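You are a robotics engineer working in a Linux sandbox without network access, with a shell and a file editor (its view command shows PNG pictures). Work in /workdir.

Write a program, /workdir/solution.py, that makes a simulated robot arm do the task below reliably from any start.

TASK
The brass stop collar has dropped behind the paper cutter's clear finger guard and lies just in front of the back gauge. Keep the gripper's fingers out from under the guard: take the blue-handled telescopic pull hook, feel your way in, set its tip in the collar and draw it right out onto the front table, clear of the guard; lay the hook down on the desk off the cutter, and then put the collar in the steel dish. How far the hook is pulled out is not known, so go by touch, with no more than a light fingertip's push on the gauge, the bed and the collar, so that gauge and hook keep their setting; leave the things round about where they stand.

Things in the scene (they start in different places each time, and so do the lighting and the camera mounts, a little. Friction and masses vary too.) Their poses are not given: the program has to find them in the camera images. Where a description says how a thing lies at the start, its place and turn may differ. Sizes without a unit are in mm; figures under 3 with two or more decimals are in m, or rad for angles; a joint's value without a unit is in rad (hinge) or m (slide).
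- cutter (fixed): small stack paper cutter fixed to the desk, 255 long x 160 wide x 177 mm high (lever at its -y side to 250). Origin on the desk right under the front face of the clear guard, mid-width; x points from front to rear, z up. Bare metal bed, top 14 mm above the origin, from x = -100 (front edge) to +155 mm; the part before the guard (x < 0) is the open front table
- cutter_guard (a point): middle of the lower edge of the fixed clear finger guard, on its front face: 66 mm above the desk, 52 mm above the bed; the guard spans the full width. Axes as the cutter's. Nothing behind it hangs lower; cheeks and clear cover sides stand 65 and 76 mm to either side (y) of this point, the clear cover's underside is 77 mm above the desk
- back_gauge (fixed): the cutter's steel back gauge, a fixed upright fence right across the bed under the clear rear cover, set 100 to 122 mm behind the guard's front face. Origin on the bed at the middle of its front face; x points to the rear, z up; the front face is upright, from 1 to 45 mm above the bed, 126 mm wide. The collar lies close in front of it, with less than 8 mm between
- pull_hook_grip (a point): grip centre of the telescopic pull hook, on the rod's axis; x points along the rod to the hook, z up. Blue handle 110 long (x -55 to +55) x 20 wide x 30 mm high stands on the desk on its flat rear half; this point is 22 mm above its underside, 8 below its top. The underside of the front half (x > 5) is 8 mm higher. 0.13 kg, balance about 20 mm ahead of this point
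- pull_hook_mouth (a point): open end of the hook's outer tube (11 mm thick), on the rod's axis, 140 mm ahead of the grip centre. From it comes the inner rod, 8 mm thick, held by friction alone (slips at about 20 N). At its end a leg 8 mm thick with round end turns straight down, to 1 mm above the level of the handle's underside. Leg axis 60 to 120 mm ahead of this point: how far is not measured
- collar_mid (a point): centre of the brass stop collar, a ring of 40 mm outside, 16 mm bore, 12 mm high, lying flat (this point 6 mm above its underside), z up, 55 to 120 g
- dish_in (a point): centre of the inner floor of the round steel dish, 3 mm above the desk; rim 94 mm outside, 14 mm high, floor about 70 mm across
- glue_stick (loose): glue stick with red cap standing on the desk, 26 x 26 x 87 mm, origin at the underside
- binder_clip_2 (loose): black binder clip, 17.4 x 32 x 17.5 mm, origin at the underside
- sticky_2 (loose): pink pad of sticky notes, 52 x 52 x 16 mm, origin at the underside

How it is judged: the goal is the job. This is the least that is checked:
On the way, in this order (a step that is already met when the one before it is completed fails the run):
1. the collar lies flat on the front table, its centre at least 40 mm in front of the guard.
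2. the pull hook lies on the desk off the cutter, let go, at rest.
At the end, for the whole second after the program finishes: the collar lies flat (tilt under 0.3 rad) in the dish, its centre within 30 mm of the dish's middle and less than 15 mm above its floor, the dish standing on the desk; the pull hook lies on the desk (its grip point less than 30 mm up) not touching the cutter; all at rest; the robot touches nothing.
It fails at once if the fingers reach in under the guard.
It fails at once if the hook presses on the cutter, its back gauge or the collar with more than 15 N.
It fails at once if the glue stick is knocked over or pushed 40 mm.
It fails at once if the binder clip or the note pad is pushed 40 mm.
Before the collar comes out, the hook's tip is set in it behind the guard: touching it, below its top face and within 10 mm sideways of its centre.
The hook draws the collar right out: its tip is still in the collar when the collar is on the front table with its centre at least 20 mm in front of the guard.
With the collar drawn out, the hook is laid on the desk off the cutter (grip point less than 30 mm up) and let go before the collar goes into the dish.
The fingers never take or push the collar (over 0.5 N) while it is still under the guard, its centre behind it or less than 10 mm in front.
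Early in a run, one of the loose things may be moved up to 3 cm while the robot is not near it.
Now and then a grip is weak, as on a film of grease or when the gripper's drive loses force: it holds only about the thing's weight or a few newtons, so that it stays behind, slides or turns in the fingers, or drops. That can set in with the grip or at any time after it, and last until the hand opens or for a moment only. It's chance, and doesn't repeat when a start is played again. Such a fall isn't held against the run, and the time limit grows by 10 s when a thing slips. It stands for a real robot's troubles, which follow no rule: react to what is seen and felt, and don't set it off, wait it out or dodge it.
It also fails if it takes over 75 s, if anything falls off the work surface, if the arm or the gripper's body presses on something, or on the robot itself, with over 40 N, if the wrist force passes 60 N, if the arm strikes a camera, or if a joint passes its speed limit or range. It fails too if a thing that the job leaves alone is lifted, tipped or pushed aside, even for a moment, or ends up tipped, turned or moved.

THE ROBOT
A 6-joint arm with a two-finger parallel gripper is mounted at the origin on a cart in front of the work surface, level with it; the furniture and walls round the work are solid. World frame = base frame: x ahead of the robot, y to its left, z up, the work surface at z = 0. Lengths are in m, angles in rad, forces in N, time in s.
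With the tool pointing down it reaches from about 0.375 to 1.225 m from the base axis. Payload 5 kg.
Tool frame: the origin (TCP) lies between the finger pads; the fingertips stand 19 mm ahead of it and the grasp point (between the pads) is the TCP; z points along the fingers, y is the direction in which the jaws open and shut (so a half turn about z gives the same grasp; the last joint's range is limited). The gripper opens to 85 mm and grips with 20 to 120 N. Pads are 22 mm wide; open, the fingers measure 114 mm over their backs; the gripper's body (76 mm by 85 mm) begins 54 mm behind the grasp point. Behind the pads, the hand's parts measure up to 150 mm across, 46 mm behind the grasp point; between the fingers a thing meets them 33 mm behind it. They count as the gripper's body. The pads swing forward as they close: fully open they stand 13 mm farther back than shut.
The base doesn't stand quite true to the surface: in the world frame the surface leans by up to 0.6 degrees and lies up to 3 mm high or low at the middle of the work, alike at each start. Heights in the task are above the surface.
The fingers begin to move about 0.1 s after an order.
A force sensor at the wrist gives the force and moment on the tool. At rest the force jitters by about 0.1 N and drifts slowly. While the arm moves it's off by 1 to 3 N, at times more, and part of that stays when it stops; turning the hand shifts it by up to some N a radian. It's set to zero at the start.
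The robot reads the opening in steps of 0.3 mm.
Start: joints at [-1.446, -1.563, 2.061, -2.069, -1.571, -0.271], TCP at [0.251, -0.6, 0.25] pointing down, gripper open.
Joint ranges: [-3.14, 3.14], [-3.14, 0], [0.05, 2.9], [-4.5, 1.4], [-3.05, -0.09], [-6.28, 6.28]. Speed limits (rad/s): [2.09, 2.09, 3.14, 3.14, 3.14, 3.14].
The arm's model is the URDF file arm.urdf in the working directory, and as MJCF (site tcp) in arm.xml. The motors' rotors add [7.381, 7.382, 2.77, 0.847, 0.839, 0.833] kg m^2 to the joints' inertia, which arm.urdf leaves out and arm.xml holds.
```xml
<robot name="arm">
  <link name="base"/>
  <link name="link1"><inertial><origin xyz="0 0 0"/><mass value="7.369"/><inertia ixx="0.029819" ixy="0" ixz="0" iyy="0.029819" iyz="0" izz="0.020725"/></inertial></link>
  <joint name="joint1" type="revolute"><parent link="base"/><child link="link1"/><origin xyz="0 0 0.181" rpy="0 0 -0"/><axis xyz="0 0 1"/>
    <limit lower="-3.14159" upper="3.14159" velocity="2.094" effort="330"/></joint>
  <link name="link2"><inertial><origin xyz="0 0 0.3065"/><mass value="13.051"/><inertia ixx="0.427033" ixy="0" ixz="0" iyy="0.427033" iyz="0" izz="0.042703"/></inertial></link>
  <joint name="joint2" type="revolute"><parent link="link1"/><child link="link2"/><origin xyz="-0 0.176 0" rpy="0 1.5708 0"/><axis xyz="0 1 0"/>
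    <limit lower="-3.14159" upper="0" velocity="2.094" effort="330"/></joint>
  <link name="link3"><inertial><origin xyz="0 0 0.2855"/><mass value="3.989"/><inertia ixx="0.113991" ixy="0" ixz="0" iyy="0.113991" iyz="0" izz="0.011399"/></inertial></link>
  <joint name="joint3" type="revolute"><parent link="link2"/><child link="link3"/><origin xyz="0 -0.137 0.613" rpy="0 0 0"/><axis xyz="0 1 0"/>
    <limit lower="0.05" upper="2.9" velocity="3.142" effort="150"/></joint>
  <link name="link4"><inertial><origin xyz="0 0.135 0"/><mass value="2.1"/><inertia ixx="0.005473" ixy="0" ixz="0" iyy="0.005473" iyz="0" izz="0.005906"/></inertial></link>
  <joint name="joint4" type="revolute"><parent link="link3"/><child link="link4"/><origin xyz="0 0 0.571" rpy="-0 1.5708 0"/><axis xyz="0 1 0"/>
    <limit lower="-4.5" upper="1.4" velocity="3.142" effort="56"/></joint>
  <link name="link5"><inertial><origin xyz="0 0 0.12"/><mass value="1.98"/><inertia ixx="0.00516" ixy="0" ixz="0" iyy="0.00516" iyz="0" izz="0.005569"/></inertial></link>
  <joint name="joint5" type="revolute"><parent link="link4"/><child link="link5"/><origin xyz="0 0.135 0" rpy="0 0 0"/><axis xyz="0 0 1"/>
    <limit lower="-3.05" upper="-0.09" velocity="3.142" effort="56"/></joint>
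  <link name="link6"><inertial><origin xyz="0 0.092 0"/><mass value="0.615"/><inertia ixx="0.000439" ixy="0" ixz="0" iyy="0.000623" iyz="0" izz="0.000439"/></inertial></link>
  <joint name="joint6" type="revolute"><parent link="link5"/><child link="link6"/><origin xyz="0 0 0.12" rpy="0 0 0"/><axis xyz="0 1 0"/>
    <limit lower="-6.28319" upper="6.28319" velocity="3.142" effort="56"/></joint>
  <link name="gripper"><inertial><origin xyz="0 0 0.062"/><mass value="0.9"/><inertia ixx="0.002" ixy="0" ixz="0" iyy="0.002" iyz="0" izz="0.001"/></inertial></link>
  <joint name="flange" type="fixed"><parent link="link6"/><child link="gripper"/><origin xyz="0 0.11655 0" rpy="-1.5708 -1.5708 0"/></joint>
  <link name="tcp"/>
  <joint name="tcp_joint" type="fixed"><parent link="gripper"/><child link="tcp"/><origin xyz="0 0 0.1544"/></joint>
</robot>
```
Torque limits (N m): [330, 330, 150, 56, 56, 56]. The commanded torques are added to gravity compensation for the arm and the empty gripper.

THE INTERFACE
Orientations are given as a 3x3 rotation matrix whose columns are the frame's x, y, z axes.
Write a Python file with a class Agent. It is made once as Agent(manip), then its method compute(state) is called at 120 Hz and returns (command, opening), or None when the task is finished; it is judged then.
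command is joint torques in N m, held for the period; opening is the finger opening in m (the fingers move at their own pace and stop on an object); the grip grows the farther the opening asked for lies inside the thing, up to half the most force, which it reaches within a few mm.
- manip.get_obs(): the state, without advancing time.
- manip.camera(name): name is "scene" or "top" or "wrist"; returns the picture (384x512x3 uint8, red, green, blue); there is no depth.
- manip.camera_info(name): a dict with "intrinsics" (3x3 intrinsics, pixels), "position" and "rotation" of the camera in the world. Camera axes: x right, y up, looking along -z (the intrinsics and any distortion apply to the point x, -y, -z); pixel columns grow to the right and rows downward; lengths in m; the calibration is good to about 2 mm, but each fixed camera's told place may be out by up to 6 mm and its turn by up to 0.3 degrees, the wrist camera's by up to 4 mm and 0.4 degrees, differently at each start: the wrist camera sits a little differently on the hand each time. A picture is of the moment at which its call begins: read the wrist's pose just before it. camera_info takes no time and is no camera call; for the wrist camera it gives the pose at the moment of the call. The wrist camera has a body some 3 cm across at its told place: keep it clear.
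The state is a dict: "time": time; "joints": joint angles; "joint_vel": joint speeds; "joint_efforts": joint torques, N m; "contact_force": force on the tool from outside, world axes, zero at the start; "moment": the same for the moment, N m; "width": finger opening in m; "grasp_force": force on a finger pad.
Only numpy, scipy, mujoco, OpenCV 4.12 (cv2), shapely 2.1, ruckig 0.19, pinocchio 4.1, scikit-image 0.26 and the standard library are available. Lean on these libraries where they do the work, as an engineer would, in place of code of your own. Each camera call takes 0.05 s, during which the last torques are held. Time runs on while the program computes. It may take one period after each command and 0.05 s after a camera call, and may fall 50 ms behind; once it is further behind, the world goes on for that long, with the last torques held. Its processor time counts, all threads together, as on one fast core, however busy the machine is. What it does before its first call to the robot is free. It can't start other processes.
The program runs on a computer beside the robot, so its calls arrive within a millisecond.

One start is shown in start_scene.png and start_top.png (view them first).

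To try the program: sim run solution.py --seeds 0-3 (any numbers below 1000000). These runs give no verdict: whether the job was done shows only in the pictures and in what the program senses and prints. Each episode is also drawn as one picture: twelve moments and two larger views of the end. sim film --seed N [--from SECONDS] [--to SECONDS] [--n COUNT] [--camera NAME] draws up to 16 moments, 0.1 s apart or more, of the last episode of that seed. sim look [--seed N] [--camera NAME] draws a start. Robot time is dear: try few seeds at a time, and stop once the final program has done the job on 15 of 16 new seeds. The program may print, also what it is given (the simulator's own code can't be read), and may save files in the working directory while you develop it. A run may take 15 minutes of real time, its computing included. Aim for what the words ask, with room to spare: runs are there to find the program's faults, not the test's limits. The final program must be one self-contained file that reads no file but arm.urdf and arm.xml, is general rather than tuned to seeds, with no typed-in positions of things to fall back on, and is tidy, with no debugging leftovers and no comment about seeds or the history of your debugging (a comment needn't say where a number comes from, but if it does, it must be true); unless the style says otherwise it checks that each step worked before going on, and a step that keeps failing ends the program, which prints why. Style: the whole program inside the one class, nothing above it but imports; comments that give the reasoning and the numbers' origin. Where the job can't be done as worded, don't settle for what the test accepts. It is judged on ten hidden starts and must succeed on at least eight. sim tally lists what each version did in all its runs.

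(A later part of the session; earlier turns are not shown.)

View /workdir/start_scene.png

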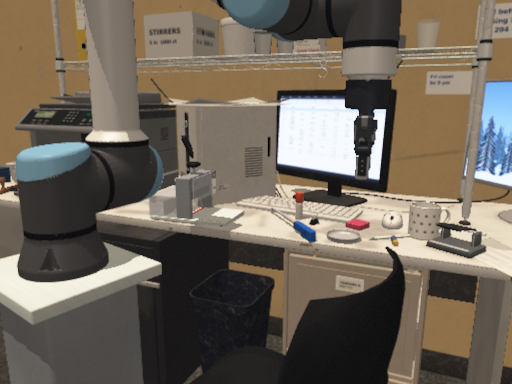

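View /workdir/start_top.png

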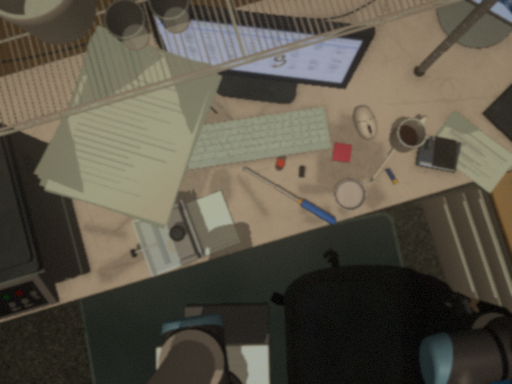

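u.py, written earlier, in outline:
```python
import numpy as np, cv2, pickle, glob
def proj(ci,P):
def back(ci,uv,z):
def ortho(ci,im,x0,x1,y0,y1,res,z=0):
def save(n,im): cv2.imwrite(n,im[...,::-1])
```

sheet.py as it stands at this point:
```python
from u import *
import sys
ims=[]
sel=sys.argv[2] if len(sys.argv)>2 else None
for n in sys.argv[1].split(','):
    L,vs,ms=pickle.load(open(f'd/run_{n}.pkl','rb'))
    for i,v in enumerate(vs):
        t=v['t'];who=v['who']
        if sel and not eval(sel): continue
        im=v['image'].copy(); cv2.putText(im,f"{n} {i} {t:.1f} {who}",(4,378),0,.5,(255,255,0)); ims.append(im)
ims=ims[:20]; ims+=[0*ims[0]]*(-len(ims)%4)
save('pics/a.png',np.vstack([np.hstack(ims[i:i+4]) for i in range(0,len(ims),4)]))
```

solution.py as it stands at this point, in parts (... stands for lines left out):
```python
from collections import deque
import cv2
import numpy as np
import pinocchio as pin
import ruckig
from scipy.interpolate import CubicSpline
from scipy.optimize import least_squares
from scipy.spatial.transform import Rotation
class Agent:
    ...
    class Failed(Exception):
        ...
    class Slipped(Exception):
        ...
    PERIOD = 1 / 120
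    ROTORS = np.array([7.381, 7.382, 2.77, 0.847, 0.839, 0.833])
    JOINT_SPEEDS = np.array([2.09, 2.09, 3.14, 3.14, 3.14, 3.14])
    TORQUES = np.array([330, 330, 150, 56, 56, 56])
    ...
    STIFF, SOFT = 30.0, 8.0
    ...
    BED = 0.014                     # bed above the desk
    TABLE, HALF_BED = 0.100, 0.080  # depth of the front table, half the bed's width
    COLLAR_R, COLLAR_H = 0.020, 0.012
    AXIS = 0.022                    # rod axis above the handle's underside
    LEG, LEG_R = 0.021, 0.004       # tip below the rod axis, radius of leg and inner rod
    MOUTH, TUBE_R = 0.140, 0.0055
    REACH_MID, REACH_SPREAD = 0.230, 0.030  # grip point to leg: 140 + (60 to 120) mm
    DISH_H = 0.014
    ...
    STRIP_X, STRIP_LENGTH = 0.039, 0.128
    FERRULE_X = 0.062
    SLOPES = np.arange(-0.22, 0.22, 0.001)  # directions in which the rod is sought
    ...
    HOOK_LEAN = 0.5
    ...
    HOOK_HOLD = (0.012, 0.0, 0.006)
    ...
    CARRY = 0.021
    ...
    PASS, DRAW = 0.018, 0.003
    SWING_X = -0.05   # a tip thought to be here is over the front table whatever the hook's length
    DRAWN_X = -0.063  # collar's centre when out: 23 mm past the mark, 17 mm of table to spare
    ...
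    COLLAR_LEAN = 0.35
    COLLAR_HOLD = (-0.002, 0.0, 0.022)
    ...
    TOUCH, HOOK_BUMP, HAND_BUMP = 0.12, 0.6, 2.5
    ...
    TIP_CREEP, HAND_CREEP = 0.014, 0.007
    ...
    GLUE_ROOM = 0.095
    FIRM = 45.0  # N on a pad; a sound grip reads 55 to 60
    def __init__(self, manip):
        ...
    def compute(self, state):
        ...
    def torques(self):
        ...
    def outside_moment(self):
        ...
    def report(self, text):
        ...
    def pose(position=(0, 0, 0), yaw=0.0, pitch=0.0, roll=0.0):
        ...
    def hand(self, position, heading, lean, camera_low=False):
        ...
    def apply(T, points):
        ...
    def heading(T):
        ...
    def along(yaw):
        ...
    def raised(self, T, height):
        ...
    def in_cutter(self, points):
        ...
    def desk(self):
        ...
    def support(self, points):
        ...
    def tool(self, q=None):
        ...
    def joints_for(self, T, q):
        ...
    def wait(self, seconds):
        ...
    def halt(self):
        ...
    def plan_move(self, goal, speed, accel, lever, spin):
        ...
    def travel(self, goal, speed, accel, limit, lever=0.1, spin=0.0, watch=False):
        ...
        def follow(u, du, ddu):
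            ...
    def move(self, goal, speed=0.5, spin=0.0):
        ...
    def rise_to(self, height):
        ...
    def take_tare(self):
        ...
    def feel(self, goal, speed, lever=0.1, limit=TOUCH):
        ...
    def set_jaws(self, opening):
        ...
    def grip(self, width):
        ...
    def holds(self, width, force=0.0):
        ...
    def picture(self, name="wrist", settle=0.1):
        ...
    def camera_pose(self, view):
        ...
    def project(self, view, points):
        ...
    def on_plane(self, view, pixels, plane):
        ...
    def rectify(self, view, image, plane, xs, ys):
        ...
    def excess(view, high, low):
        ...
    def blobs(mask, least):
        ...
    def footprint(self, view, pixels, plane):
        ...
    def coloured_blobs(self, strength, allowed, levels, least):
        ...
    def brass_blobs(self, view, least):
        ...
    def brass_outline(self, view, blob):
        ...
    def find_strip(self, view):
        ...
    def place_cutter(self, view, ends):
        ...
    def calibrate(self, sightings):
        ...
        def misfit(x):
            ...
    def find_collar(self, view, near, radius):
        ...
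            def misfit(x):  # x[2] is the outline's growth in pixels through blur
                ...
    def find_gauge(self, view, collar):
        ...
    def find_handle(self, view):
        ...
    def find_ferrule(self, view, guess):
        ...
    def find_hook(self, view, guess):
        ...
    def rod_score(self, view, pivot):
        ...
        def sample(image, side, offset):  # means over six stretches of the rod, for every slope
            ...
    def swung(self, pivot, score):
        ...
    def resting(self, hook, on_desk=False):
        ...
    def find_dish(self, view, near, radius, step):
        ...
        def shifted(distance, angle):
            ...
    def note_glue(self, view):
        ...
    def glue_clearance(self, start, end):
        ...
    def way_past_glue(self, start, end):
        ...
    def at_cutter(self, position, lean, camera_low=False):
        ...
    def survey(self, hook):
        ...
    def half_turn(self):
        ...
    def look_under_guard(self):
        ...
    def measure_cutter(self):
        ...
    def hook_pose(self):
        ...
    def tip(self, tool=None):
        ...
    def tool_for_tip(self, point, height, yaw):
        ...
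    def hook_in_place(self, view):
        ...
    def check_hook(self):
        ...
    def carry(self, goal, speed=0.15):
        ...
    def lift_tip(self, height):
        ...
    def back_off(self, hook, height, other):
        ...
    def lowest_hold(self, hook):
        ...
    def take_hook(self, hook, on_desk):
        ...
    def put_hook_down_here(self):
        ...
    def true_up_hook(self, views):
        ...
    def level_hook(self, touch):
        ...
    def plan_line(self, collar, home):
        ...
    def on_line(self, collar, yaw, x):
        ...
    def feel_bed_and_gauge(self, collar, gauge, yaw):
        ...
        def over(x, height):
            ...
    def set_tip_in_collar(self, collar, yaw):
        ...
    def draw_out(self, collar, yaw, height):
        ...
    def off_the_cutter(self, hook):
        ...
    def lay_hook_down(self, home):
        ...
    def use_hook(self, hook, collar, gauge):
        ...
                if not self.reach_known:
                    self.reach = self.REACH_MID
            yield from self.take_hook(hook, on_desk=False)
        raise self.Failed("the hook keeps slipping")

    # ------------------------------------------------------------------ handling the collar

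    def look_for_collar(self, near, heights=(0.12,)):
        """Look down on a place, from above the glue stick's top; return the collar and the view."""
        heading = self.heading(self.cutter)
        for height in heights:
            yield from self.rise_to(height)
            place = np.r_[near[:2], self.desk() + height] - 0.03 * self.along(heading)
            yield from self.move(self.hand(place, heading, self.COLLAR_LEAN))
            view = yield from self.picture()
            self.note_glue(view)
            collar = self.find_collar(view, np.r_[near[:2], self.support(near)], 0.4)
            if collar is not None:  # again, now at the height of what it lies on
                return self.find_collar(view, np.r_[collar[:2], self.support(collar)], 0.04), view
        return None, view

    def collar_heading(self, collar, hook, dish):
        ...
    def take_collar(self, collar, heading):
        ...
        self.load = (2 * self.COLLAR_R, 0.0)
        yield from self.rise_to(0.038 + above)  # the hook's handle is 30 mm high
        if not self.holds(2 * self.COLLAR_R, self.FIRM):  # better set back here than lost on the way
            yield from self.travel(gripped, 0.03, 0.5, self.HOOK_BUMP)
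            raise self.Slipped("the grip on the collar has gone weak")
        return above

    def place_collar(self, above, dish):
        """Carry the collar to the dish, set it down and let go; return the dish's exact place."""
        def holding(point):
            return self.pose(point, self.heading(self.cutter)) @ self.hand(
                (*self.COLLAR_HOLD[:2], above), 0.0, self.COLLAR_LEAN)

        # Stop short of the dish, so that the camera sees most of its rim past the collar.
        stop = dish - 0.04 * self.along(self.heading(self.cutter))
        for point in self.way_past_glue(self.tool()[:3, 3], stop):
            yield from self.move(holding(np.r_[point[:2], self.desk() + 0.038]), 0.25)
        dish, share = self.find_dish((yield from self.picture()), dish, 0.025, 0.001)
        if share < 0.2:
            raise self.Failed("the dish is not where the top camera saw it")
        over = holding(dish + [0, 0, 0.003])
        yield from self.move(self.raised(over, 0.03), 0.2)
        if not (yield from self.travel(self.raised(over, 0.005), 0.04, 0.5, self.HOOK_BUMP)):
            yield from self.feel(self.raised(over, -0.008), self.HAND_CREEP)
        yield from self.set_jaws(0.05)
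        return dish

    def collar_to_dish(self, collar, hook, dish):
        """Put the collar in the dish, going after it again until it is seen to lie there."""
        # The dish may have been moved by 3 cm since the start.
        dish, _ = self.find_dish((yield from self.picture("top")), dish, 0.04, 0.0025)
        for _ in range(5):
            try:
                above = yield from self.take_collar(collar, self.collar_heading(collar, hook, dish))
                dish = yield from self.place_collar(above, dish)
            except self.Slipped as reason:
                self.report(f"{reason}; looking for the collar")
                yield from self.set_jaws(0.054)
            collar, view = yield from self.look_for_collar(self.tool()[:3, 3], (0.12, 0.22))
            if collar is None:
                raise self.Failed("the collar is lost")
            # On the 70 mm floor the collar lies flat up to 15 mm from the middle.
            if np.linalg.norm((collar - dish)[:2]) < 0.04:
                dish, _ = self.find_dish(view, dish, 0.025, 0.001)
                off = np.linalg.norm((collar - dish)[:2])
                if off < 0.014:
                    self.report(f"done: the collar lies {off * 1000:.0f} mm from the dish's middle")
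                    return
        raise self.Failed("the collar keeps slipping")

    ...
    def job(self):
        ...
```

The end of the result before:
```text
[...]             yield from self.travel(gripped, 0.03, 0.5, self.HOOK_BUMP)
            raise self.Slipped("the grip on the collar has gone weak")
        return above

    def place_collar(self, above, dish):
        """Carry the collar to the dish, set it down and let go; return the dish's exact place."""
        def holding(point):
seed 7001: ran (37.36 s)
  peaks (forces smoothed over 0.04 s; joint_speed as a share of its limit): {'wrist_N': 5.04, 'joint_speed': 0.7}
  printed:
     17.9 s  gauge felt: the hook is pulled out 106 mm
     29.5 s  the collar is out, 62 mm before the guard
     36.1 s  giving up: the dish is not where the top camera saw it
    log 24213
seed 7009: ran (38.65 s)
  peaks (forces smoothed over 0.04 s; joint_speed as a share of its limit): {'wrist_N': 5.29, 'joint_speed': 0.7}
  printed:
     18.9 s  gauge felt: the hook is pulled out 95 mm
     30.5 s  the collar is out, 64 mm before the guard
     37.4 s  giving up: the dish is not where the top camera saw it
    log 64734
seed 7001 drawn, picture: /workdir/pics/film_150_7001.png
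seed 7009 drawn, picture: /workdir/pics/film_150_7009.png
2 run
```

```bash
cd /workdir; cat > dish_ds.py <<'E'
import pickle,glob,numpy as np,cv2,importlib
from u import save
import solution
A=solution.Agent(None)
out=[]
for f in sorted(glob.glob('d/run_*.pkl')+glob.glob('d/old/run_*.pkl')):
    log,views,msgs=pickle.load(open(f,'rb'))
    tops=[v for v in views if v['name']=='top']
    pl=[i for i,v in enumerate(views) if v['who']=='place_collar']
    if not pl or 'mount' not in views[0]: continue
    for v in views: v['image']=v['image'].astype('f')
    A.cutter=np.eye(4)
    h=A.find_handle(tops[0]); d,_=A.find_dish(tops[0],h[:3,3],.35,.0025)
    A.cutter=views[pl[0]]['cutter']; A.mount=views[pl[0]]['mount']
    d,s=A.find_dish(tops[-1],d,.04,.0025)
    out.append((f,'hover',views[pl[-1]],d))
    if views[-1]['who']=='look_for_collar' and len(views)-1>pl[-1]: out.append((f,'final',views[-1],d))
pickle.dump(out,open('d/dishds.pk','wb'))
tiles=[]
for f,k,v,d in out:
    A.cutter=v['cutter'];A.mount=v['mount']
    c,s=A.find_dish(v,d,.025,.001)
    print(f,k,((c-d)[:2]*1000).round(0),round(s,2))
    ax=np.arange(-.075,.075,.001)
    t=np.nan_to_num(A.rectify(v,v['image'],A.pose((*d[:2],A.desk()+.014)),ax,ax)).astype('u1').copy()
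    cv2.putText(t,f'{len(tiles)} {s:.2f}',(2,12),0,.4,(255,0,0)); tiles.append(t)
while len(tiles)%10: tiles.append(tiles[0]*0)
save('pics/a.png',np.vstack([np.hstack(tiles[i:i+10]) for i in range(0,len(tiles),10)]))
E
python dish_ds.py
```

View /workdir/pics/a.png

```text
d/old/run_11937.pkl hover [ 0. -8.] 0.51
d/old/run_11937.pkl final [ 0. -7.] 0.61
d/old/run_15414.pkl hover [-4. -4.] 0.4
d/old/run_15414.pkl final [-5. -3.] 0.5
d/old/run_18614.pkl hover [-2. -6.] 0.42
d/old/run_18614.pkl final [-3. -4.] 0.52
d/old/run_19192.pkl hover [ 0. -1.] 0.47
d/old/run_19192.pkl final [0. 0.] 0.61
d/old/run_32548.pkl hover [ 3. -4.] 0.47
d/old/run_32548.pkl final [ 3. -1.] 0.51
d/old/run_32807.pkl hover [ -3. -12.] 0.5
d/old/run_32807.pkl final [ -4. -11.] 0.63
d/old/run_64827.pkl hover [  2. -11.] 0.43
d/old/run_64827.pkl final [ 1. -9.] 0.57
d/old/run_65531.pkl hover [8. 0.] 0.52
d/old/run_65531.pkl final [8. 0.] 0.64
d/old/run_7470.pkl hover [ 3. -5.] 0.44
d/old/run_7470.pkl final [ 3. -3.] 0.47
d/old/run_75248.pkl hover [3. 5.] 0.59
d/old/run_75248.pkl final [2. 6.] 0.7
d/old/run_75482.pkl hover [-3. -7.] 0.34
d/old/run_75482.pkl final [-4. -5.] 0.51
d/old/run_76085.pkl hover [ 8. -6.] 0.45
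d/old/run_76085.pkl final [ 7. -3.] 0.58
d/old/run_76108.pkl hover [ 2. -1.] 0.51
d/old/run_76108.pkl final [-5. 12.] -0.04
d/old/run_76189.pkl hover [-4. -5.] 0.53
d/old/run_76189.pkl final [-5. -4.] 0.62
d/old/run_78039.pkl hover [2. 0.] 0.55
d/old/run_78039.pkl final [3. 0.] 0.72
d/old/run_79780.pkl hover [5. 0.] 0.47
d/old/run_79780.pkl final [5. 0.] 0.67
d/old/run_87628.pkl hover [ 8. -5.] 0.45
d/old/run_87628.pkl final [ 8. -3.] 0.54
d/old/run_91440.pkl hover [-5. -8.] 0.49
d/old/run_91440.pkl final [-6. -6.] 0.69
d/old/run_9146.pkl hover [ 7. -8.] 0.52
d/old/run_9146.pkl final [ 6. -6.] 0.64
d/old/run_91822.pkl hover [ 1. -5.] 0.52
d/old/run_91822.pkl final [ 0. -4.] 0.63
d/old/run_92891.pkl hover [  6. -13.] 0.45
d/old/run_92891.pkl final [  5. -12.] 0.66
d/old/run_95524.pkl hover [ -1. -15.] 0.59
d/old/run_95524.pkl final [ -2. -14.] 0.8
d/old/run_98593.pkl hover [1. 4.] 0.53
d/old/run_98593.pkl final [1. 3.] 0.58
d/run_24213.pkl hover [ 4. -8.] 0.04
d/run_64734.pkl hover [ 5. -4.] 0.2
```

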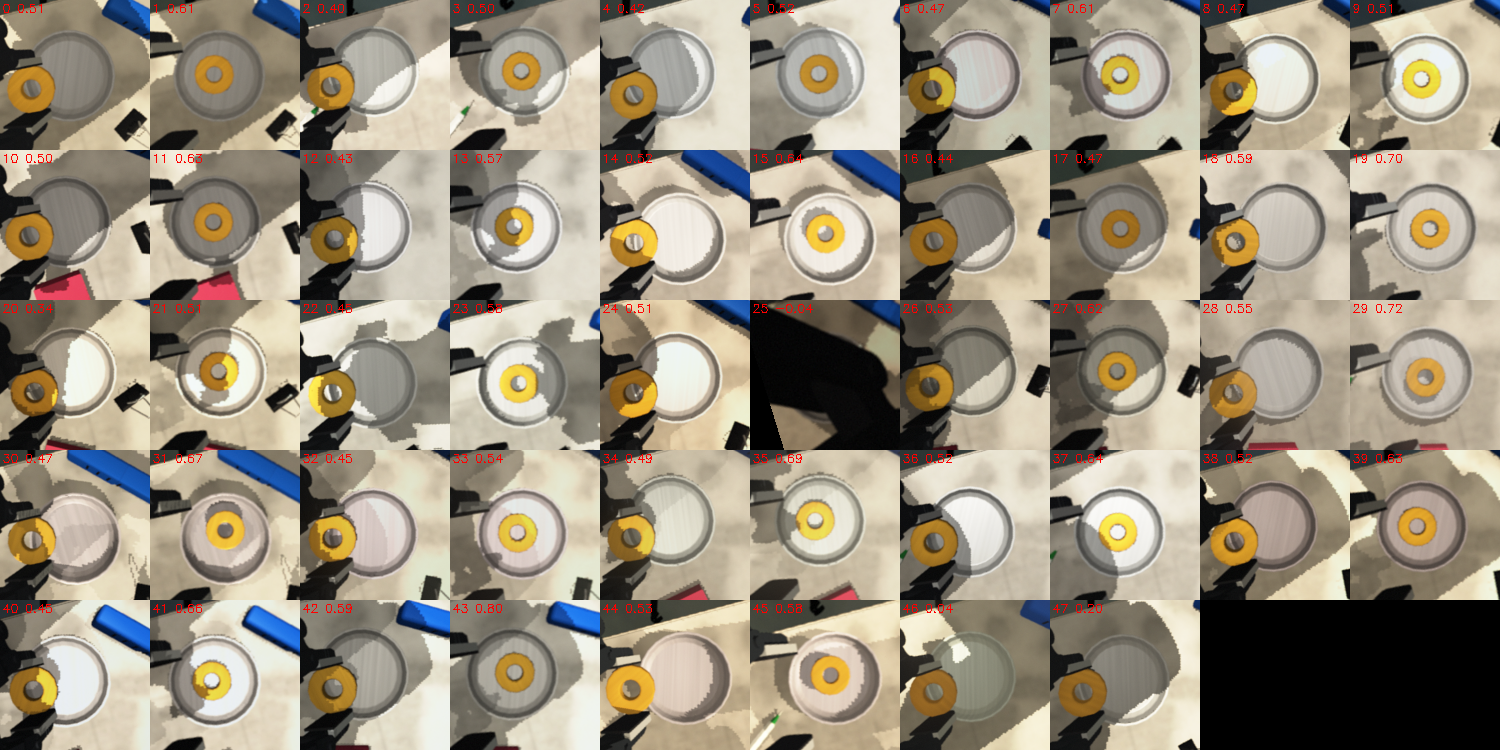

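```bash
cd /workdir; cat > dish_pr.py <<'E'
import pickle,numpy as np,cv2,solution
A=solution.Agent(None)
out=pickle.load(open('d/dishds.pk','rb'))
np.set_printoptions(linewidth=250,suppress=True)
rs=np.arange(34,55)*.001
print('  ',(rs*1000).round().astype(int))
for n,(f,k,v,d) in enumerate(out):
    if n not in (0,2,6,8,10,16,22,26,38,44,46,47): continue
    A.cutter=v['cutter'];A.mount=v['mount']
    c,s=A.find_dish(v,d,.025,.001)
    an=np.linspace(0,2*np.pi,72,endpoint=False)
    P=c+[0,0,.014]+rs[:,None,None]*np.stack([np.cos(an),np.sin(an),0*an],-1)
    px=A.project(v,P).astype('f')
    L=np.log(cv2.remap(v['image'],px,None,cv2.INTER_LINEAR)+8)
    l=L.mean(2);h=L[...,2]-L[...,0]
    print(n,'L',(np.median(l-l[8],axis=1)*100).round().astype(int))
    print(n,'h',(np.median(h-h[8],axis=1)*100).round().astype(int))
E
python dish_pr.py
```

```text
   [34 35 36 37 38 39 40 41 42 43 44 45 46 47 48 49 50 51 52 53 54]
0 L [25 20 16 14 13 10  3  0  0  1  6 15 21 15 14 15 15 15 17 16 17]
0 h [  1   0   0   0   0   0   0   0   0   0   0   0  -1 -10 -13 -14 -14 -14 -14 -14 -14]
2 L [40 37 31 25 24 18  4  0  0  1  9 26 31 25 24 23 23 24 24 24 25]
2 h [  1   0   0   0   0   0   0   0   0   0   0   0  -1  -7  -9  -9  -9  -9  -9  -9 -10]
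6 L [66 57 51 45 41 32  8  1  0  3 11 35 53 51 51 51 50 51 51 50 51]
6 h [ 2  1  0  0  0  0  0  0  0  0  0  1  0 -4 -5 -6 -6 -6 -6 -6 -6]
8 L [52 49 44 41 27 19 11  4  0 -3 -3 -1  5 29 34 34 30 29 30 30 30]
8 h [  6   3   1   1   0   0   0   0   0   0   0  -1  -1  -1  -7  -9 -10 -10 -10 -10  -9]
10 L [47 46 38 29 25 23 11  2  0  0  7 31 42 45 44 41 39 41 41 42 41]
10 h [ 0  0  0  0  0  0  0  0  0  0  0  0 -1 -3 -7 -8 -8 -8 -8 -9 -9]
16 L [38 34 25 20 19 16  5  0  0  2 18 33 31 30 30 31 31 31 31 32 32]
16 h [  2   1   0   0   0   0   0   0   0   0   0   1  -2 -10 -12 -12 -12 -12 -12 -12 -12]
22 L [33 32 25 20 16 12  5  0  0  2  5 14 23 24 19 16 16 18 18 18 19]
22 h [ 1  1  0  0  0  0  0  0  0  0  0  0 -1 -3 -5 -6 -6 -6 -6 -6 -6]
26 L [59 51 43 33 31 27 13  3  0  1  6 30 51 55 58 58 58 58 58 58 57]
26 h [ 1  0 -1  0 -1  0 -1  0  0  0  0  0  0 -3 -5 -5 -5 -5 -5 -5 -5]
38 L [62 45 38 36 33 21  7  1  0  2 15 40 46 42 42 43 43 44 44 45 45]
38 h [  0   0  -1  -1  -1  -1  -1   0   0   0   0   0  -1  -7  -9 -10 -10 -10 -10 -10 -10]
44 L [36 24 19 15 13  9  3  1  0 -1 -3 -8 -4 -2  0  3 18 37 39 40 39]
44 h [ 2  2  2  1  1  0  0  0  0  0  0  0  0  0  0  0 -1  0 -1 -5 -7]
46 L [14 12 10  8  6  3  2  1  0 -2 -3 -2 -1  0  1 -1 -2 -3 -3 -3 -4]
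46 h [ 3  2  1  1  1  0  0  0  0  0  0  0  0  0 -3 -7 -8 -9 -9 -9 -9]
47 L [23 21 17 12  9  8  2  0  0  0  2  7 13 18 13 12 11 10 10 13 12]
47 h [ 2  1  1  0  0  0  0  0  0  0  0  0  0 -2 -5 -7 -7 -7 -7 -6 -7]
```

```bash
cd /workdir; cat snap.py; ls d/s3 | wc -l; cat > dish_t.py <<'E'
import pickle,glob,numpy as np,cv2,solution
A=solution.Agent(None)
def fd(self, view, near, radius, step, wd=1, wh=1):
    plane = self.pose((*near[:2], self.desk() + self.DISH_H))
    margin, count = int(0.056 / step), int(radius / step)
    axis = np.arange(-count - margin, count + margin + 1) * step
    logs=np.log(view["image"]+8)
    light = np.log(self.rectify(view, view["image"].mean(axis=2), plane, axis, axis) + 8)
    blue = self.rectify(view, self.excess(view,2,0), plane, axis, axis)
    def shifted(im,distance, angle):
        i, j = margin + np.rint(distance * self.along(angle)[:2] / step).astype(int)
        return im[i:i + 2 * count + 1, j:j + 2 * count + 1]
    score, angles = 0.0, np.linspace(0, 2 * np.pi, 40, endpoint=False)
    g=max(step,.002)
    for angle in angles:
        dip = np.minimum(shifted(light,0.032, angle), shifted(light,0.052, angle)) - shifted(light,0.0425, angle)
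        hue = shifted(blue,.047-g,angle)-shifted(blue,.047+g,angle)
        score = score + wd*np.clip(np.nan_to_num(dip) / 0.08, -0.5, 1)+wh*np.clip(np.nan_to_num(hue)/.02,-1,1)
    score = cv2.GaussianBlur(score, (0, 0), 0.002 / step) / len(angles)/(wd+wh)
    i, j = np.unravel_index(np.argmax(score), score.shape)
    centre = near[:2] + (np.array([i, j]) - count) * step
    I,J=np.indices(score.shape); far=np.hypot(I-i,J-j)*step>.015
    return np.r_[centre, self.desk()], score[i, j], score[far].max()
if __name__=='__main__':
  out=pickle.load(open('d/dishds.pk','rb'))
  for n,(f,k,v,d) in enumerate(out):
    A.cutter=v['cutter'];A.mount=v['mount']
    r=[fd(A,v,d,.025,.001,*w) for w in ((1,0),(0,1),(1,1))]
    print(n,k,*['| %4.0f %4.0f %.2f %.2f'%(*((c-d)[:2]*1000),s,s2) for c,s,s2 in r])
E
python dish_t.py
```

```text
import numpy as np, cv2, pickle, time, os
class Agent:
    def __init__(s, m):
        s.m=m
    def compute(s, st):
        o={}
        for c in ("top",):
            o[c]=(s.m.camera_info(c), s.m.camera(c))
        n=len([f for f in os.listdir('d') if f.startswith('snap')])
        pickle.dump((st,o),open(f'd/s3/snap_{time.time_ns()}.pkl','wb'))
        return None
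3
0 hover |    0   -8 0.51 0.10 |    0   -7 0.58 0.20 |    0   -7 0.54 0.07
1 final |    0   -7 0.61 0.02 |    1   -6 0.75 0.23 |    0   -6 0.67 0.06
2 hover |   -4   -4 0.40 0.01 |   -3   -3 0.53 0.20 |   -4   -3 0.46 0.04
3 final |   -5   -3 0.50 -0.01 |   -4   -2 0.67 0.17 |   -4   -2 0.57 0.02
4 hover |   -2   -6 0.42 0.01 |   -2   -5 0.57 0.13 |   -2   -5 0.49 0.02
5 final |   -3   -4 0.52 -0.01 |   -3   -5 0.68 0.11 |   -3   -4 0.60 0.03
6 hover |    0   -1 0.47 -0.03 |    0    1 0.54 0.26 |    0    0 0.50 0.06
7 final |    0    0 0.61 0.02 |    0    1 0.64 0.24 |    0    1 0.62 0.08
8 hover |    3   -4 0.47 -0.02 |    4   -1 0.55 0.25 |    4   -2 0.49 0.07
9 final |    3   -1 0.51 0.01 |    3    0 0.68 0.26 |    3    0 0.59 0.08
10 hover |   -3  -12 0.50 0.02 |   -3  -11 0.57 0.16 |   -3  -11 0.53 0.07
11 final |   -4  -11 0.63 0.02 |   -3  -10 0.72 0.20 |   -4  -10 0.66 0.07
12 hover |    2  -11 0.43 -0.02 |    2   -9 0.45 0.15 |    2  -10 0.43 0.05
13 final |    1   -9 0.57 0.04 |    2   -9 0.66 0.19 |    2   -9 0.61 0.06
14 hover |    8    0 0.52 0.04 |   13    5 0.51 0.28 |   13    3 0.37 0.09
15 final |    8    0 0.64 0.05 |   14    5 0.69 0.26 |   13    4 0.49 0.10
16 hover |    3   -5 0.44 0.03 |    3   -4 0.59 0.14 |    3   -5 0.51 0.07
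17 final |    3   -3 0.47 0.04 |    3   -4 0.77 0.20 |    3   -4 0.62 0.05
18 hover |    3    5 0.59 0.01 |    2    6 0.52 0.17 |    2    5 0.55 0.02
19 final |    2    6 0.70 -0.03 |    2    6 0.61 0.18 |    2    6 0.65 0.04
20 hover |   -3   -7 0.34 -0.03 |   -2   -5 0.42 0.26 |   -3   -5 0.36 0.09
21 final |   -4   -5 0.51 0.05 |   -2   -5 0.55 0.25 |   -3   -5 0.52 0.05
22 hover |    8   -6 0.45 0.02 |    8   -4 0.51 0.18 |    8   -5 0.47 0.04
23 final |    7   -3 0.58 -0.03 |    7   -4 0.62 0.23 |    7   -4 0.60 0.09
24 hover |    2   -1 0.51 -0.03 |    2    1 0.57 0.28 |    2    0 0.52 0.12
25 final |   -5   12 -0.04 -0.07 |    6   12 0.38 0.35 |    5   12 0.13 0.11
26 hover |   -4   -5 0.53 0.07 |   -4   -4 0.48 0.19 |   -4   -4 0.50 0.09
27 final |   -5   -4 0.62 0.05 |   -4   -3 0.59 0.18 |   -4   -4 0.60 0.03
28 hover |    2    0 0.55 -0.03 |   -3    2 0.60 0.26 |   -2    2 0.50 0.11
29 final |    3    0 0.72 -0.07 |   -3    2 0.68 0.22 |   -2    2 0.56 0.07
30 hover |    5    0 0.47 0.10 |   14   -1 0.51 0.18 |   12   -1 0.34 0.09
31 final |    5    0 0.67 0.04 |   13    0 0.66 0.21 |   12    0 0.48 0.14
32 hover |    8   -5 0.45 -0.04 |    7   -3 0.44 0.23 |    8   -4 0.44 0.05
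33 final |    8   -3 0.54 0.05 |    8   -3 0.58 0.26 |    8   -3 0.56 0.09
34 hover |   -5   -8 0.49 -0.02 |   -4   -6 0.55 0.26 |   -4   -7 0.50 0.10
35 final |   -6   -6 0.69 0.03 |   -4   -5 0.65 0.27 |   -5   -5 0.64 0.08
36 hover |    7   -8 0.52 -0.02 |    7   -6 0.49 0.16 |    7   -7 0.50 0.05
37 final |    6   -6 0.64 -0.04 |    7   -6 0.67 0.21 |    6   -6 0.65 0.06
38 hover |    1   -5 0.52 0.01 |    1   -4 0.57 0.13 |    1   -5 0.53 0.05
39 final |    0   -4 0.63 0.04 |    0   -3 0.65 0.23 |    0   -4 0.64 0.06
40 hover |    6  -13 0.45 0.12 |    6  -10 0.23 0.22 |    6  -11 0.32 0.11
41 final |    5  -12 0.66 0.06 |    6  -10 0.49 0.28 |    6  -11 0.55 0.07
42 hover |   -1  -15 0.59 0.11 |   -2  -13 0.37 0.11 |   -1  -14 0.47 0.01
43 final |   -2  -14 0.80 0.15 |   -2  -14 0.60 0.12 |   -2  -14 0.70 0.02
44 hover |    1    4 0.53 0.00 |    3   11 0.58 0.24 |    3    9 0.45 0.12
45 final |    1    3 0.58 0.02 |    3   10 0.71 0.23 |    3    9 0.51 0.11
46 hover |    4   -8 0.04 -0.04 |    1   -6 0.55 0.20 |    2   -6 0.28 0.05
47 hover |    5   -4 0.20 0.03 |    5   -2 0.55 0.16 |    5   -3 0.36 0.05
```

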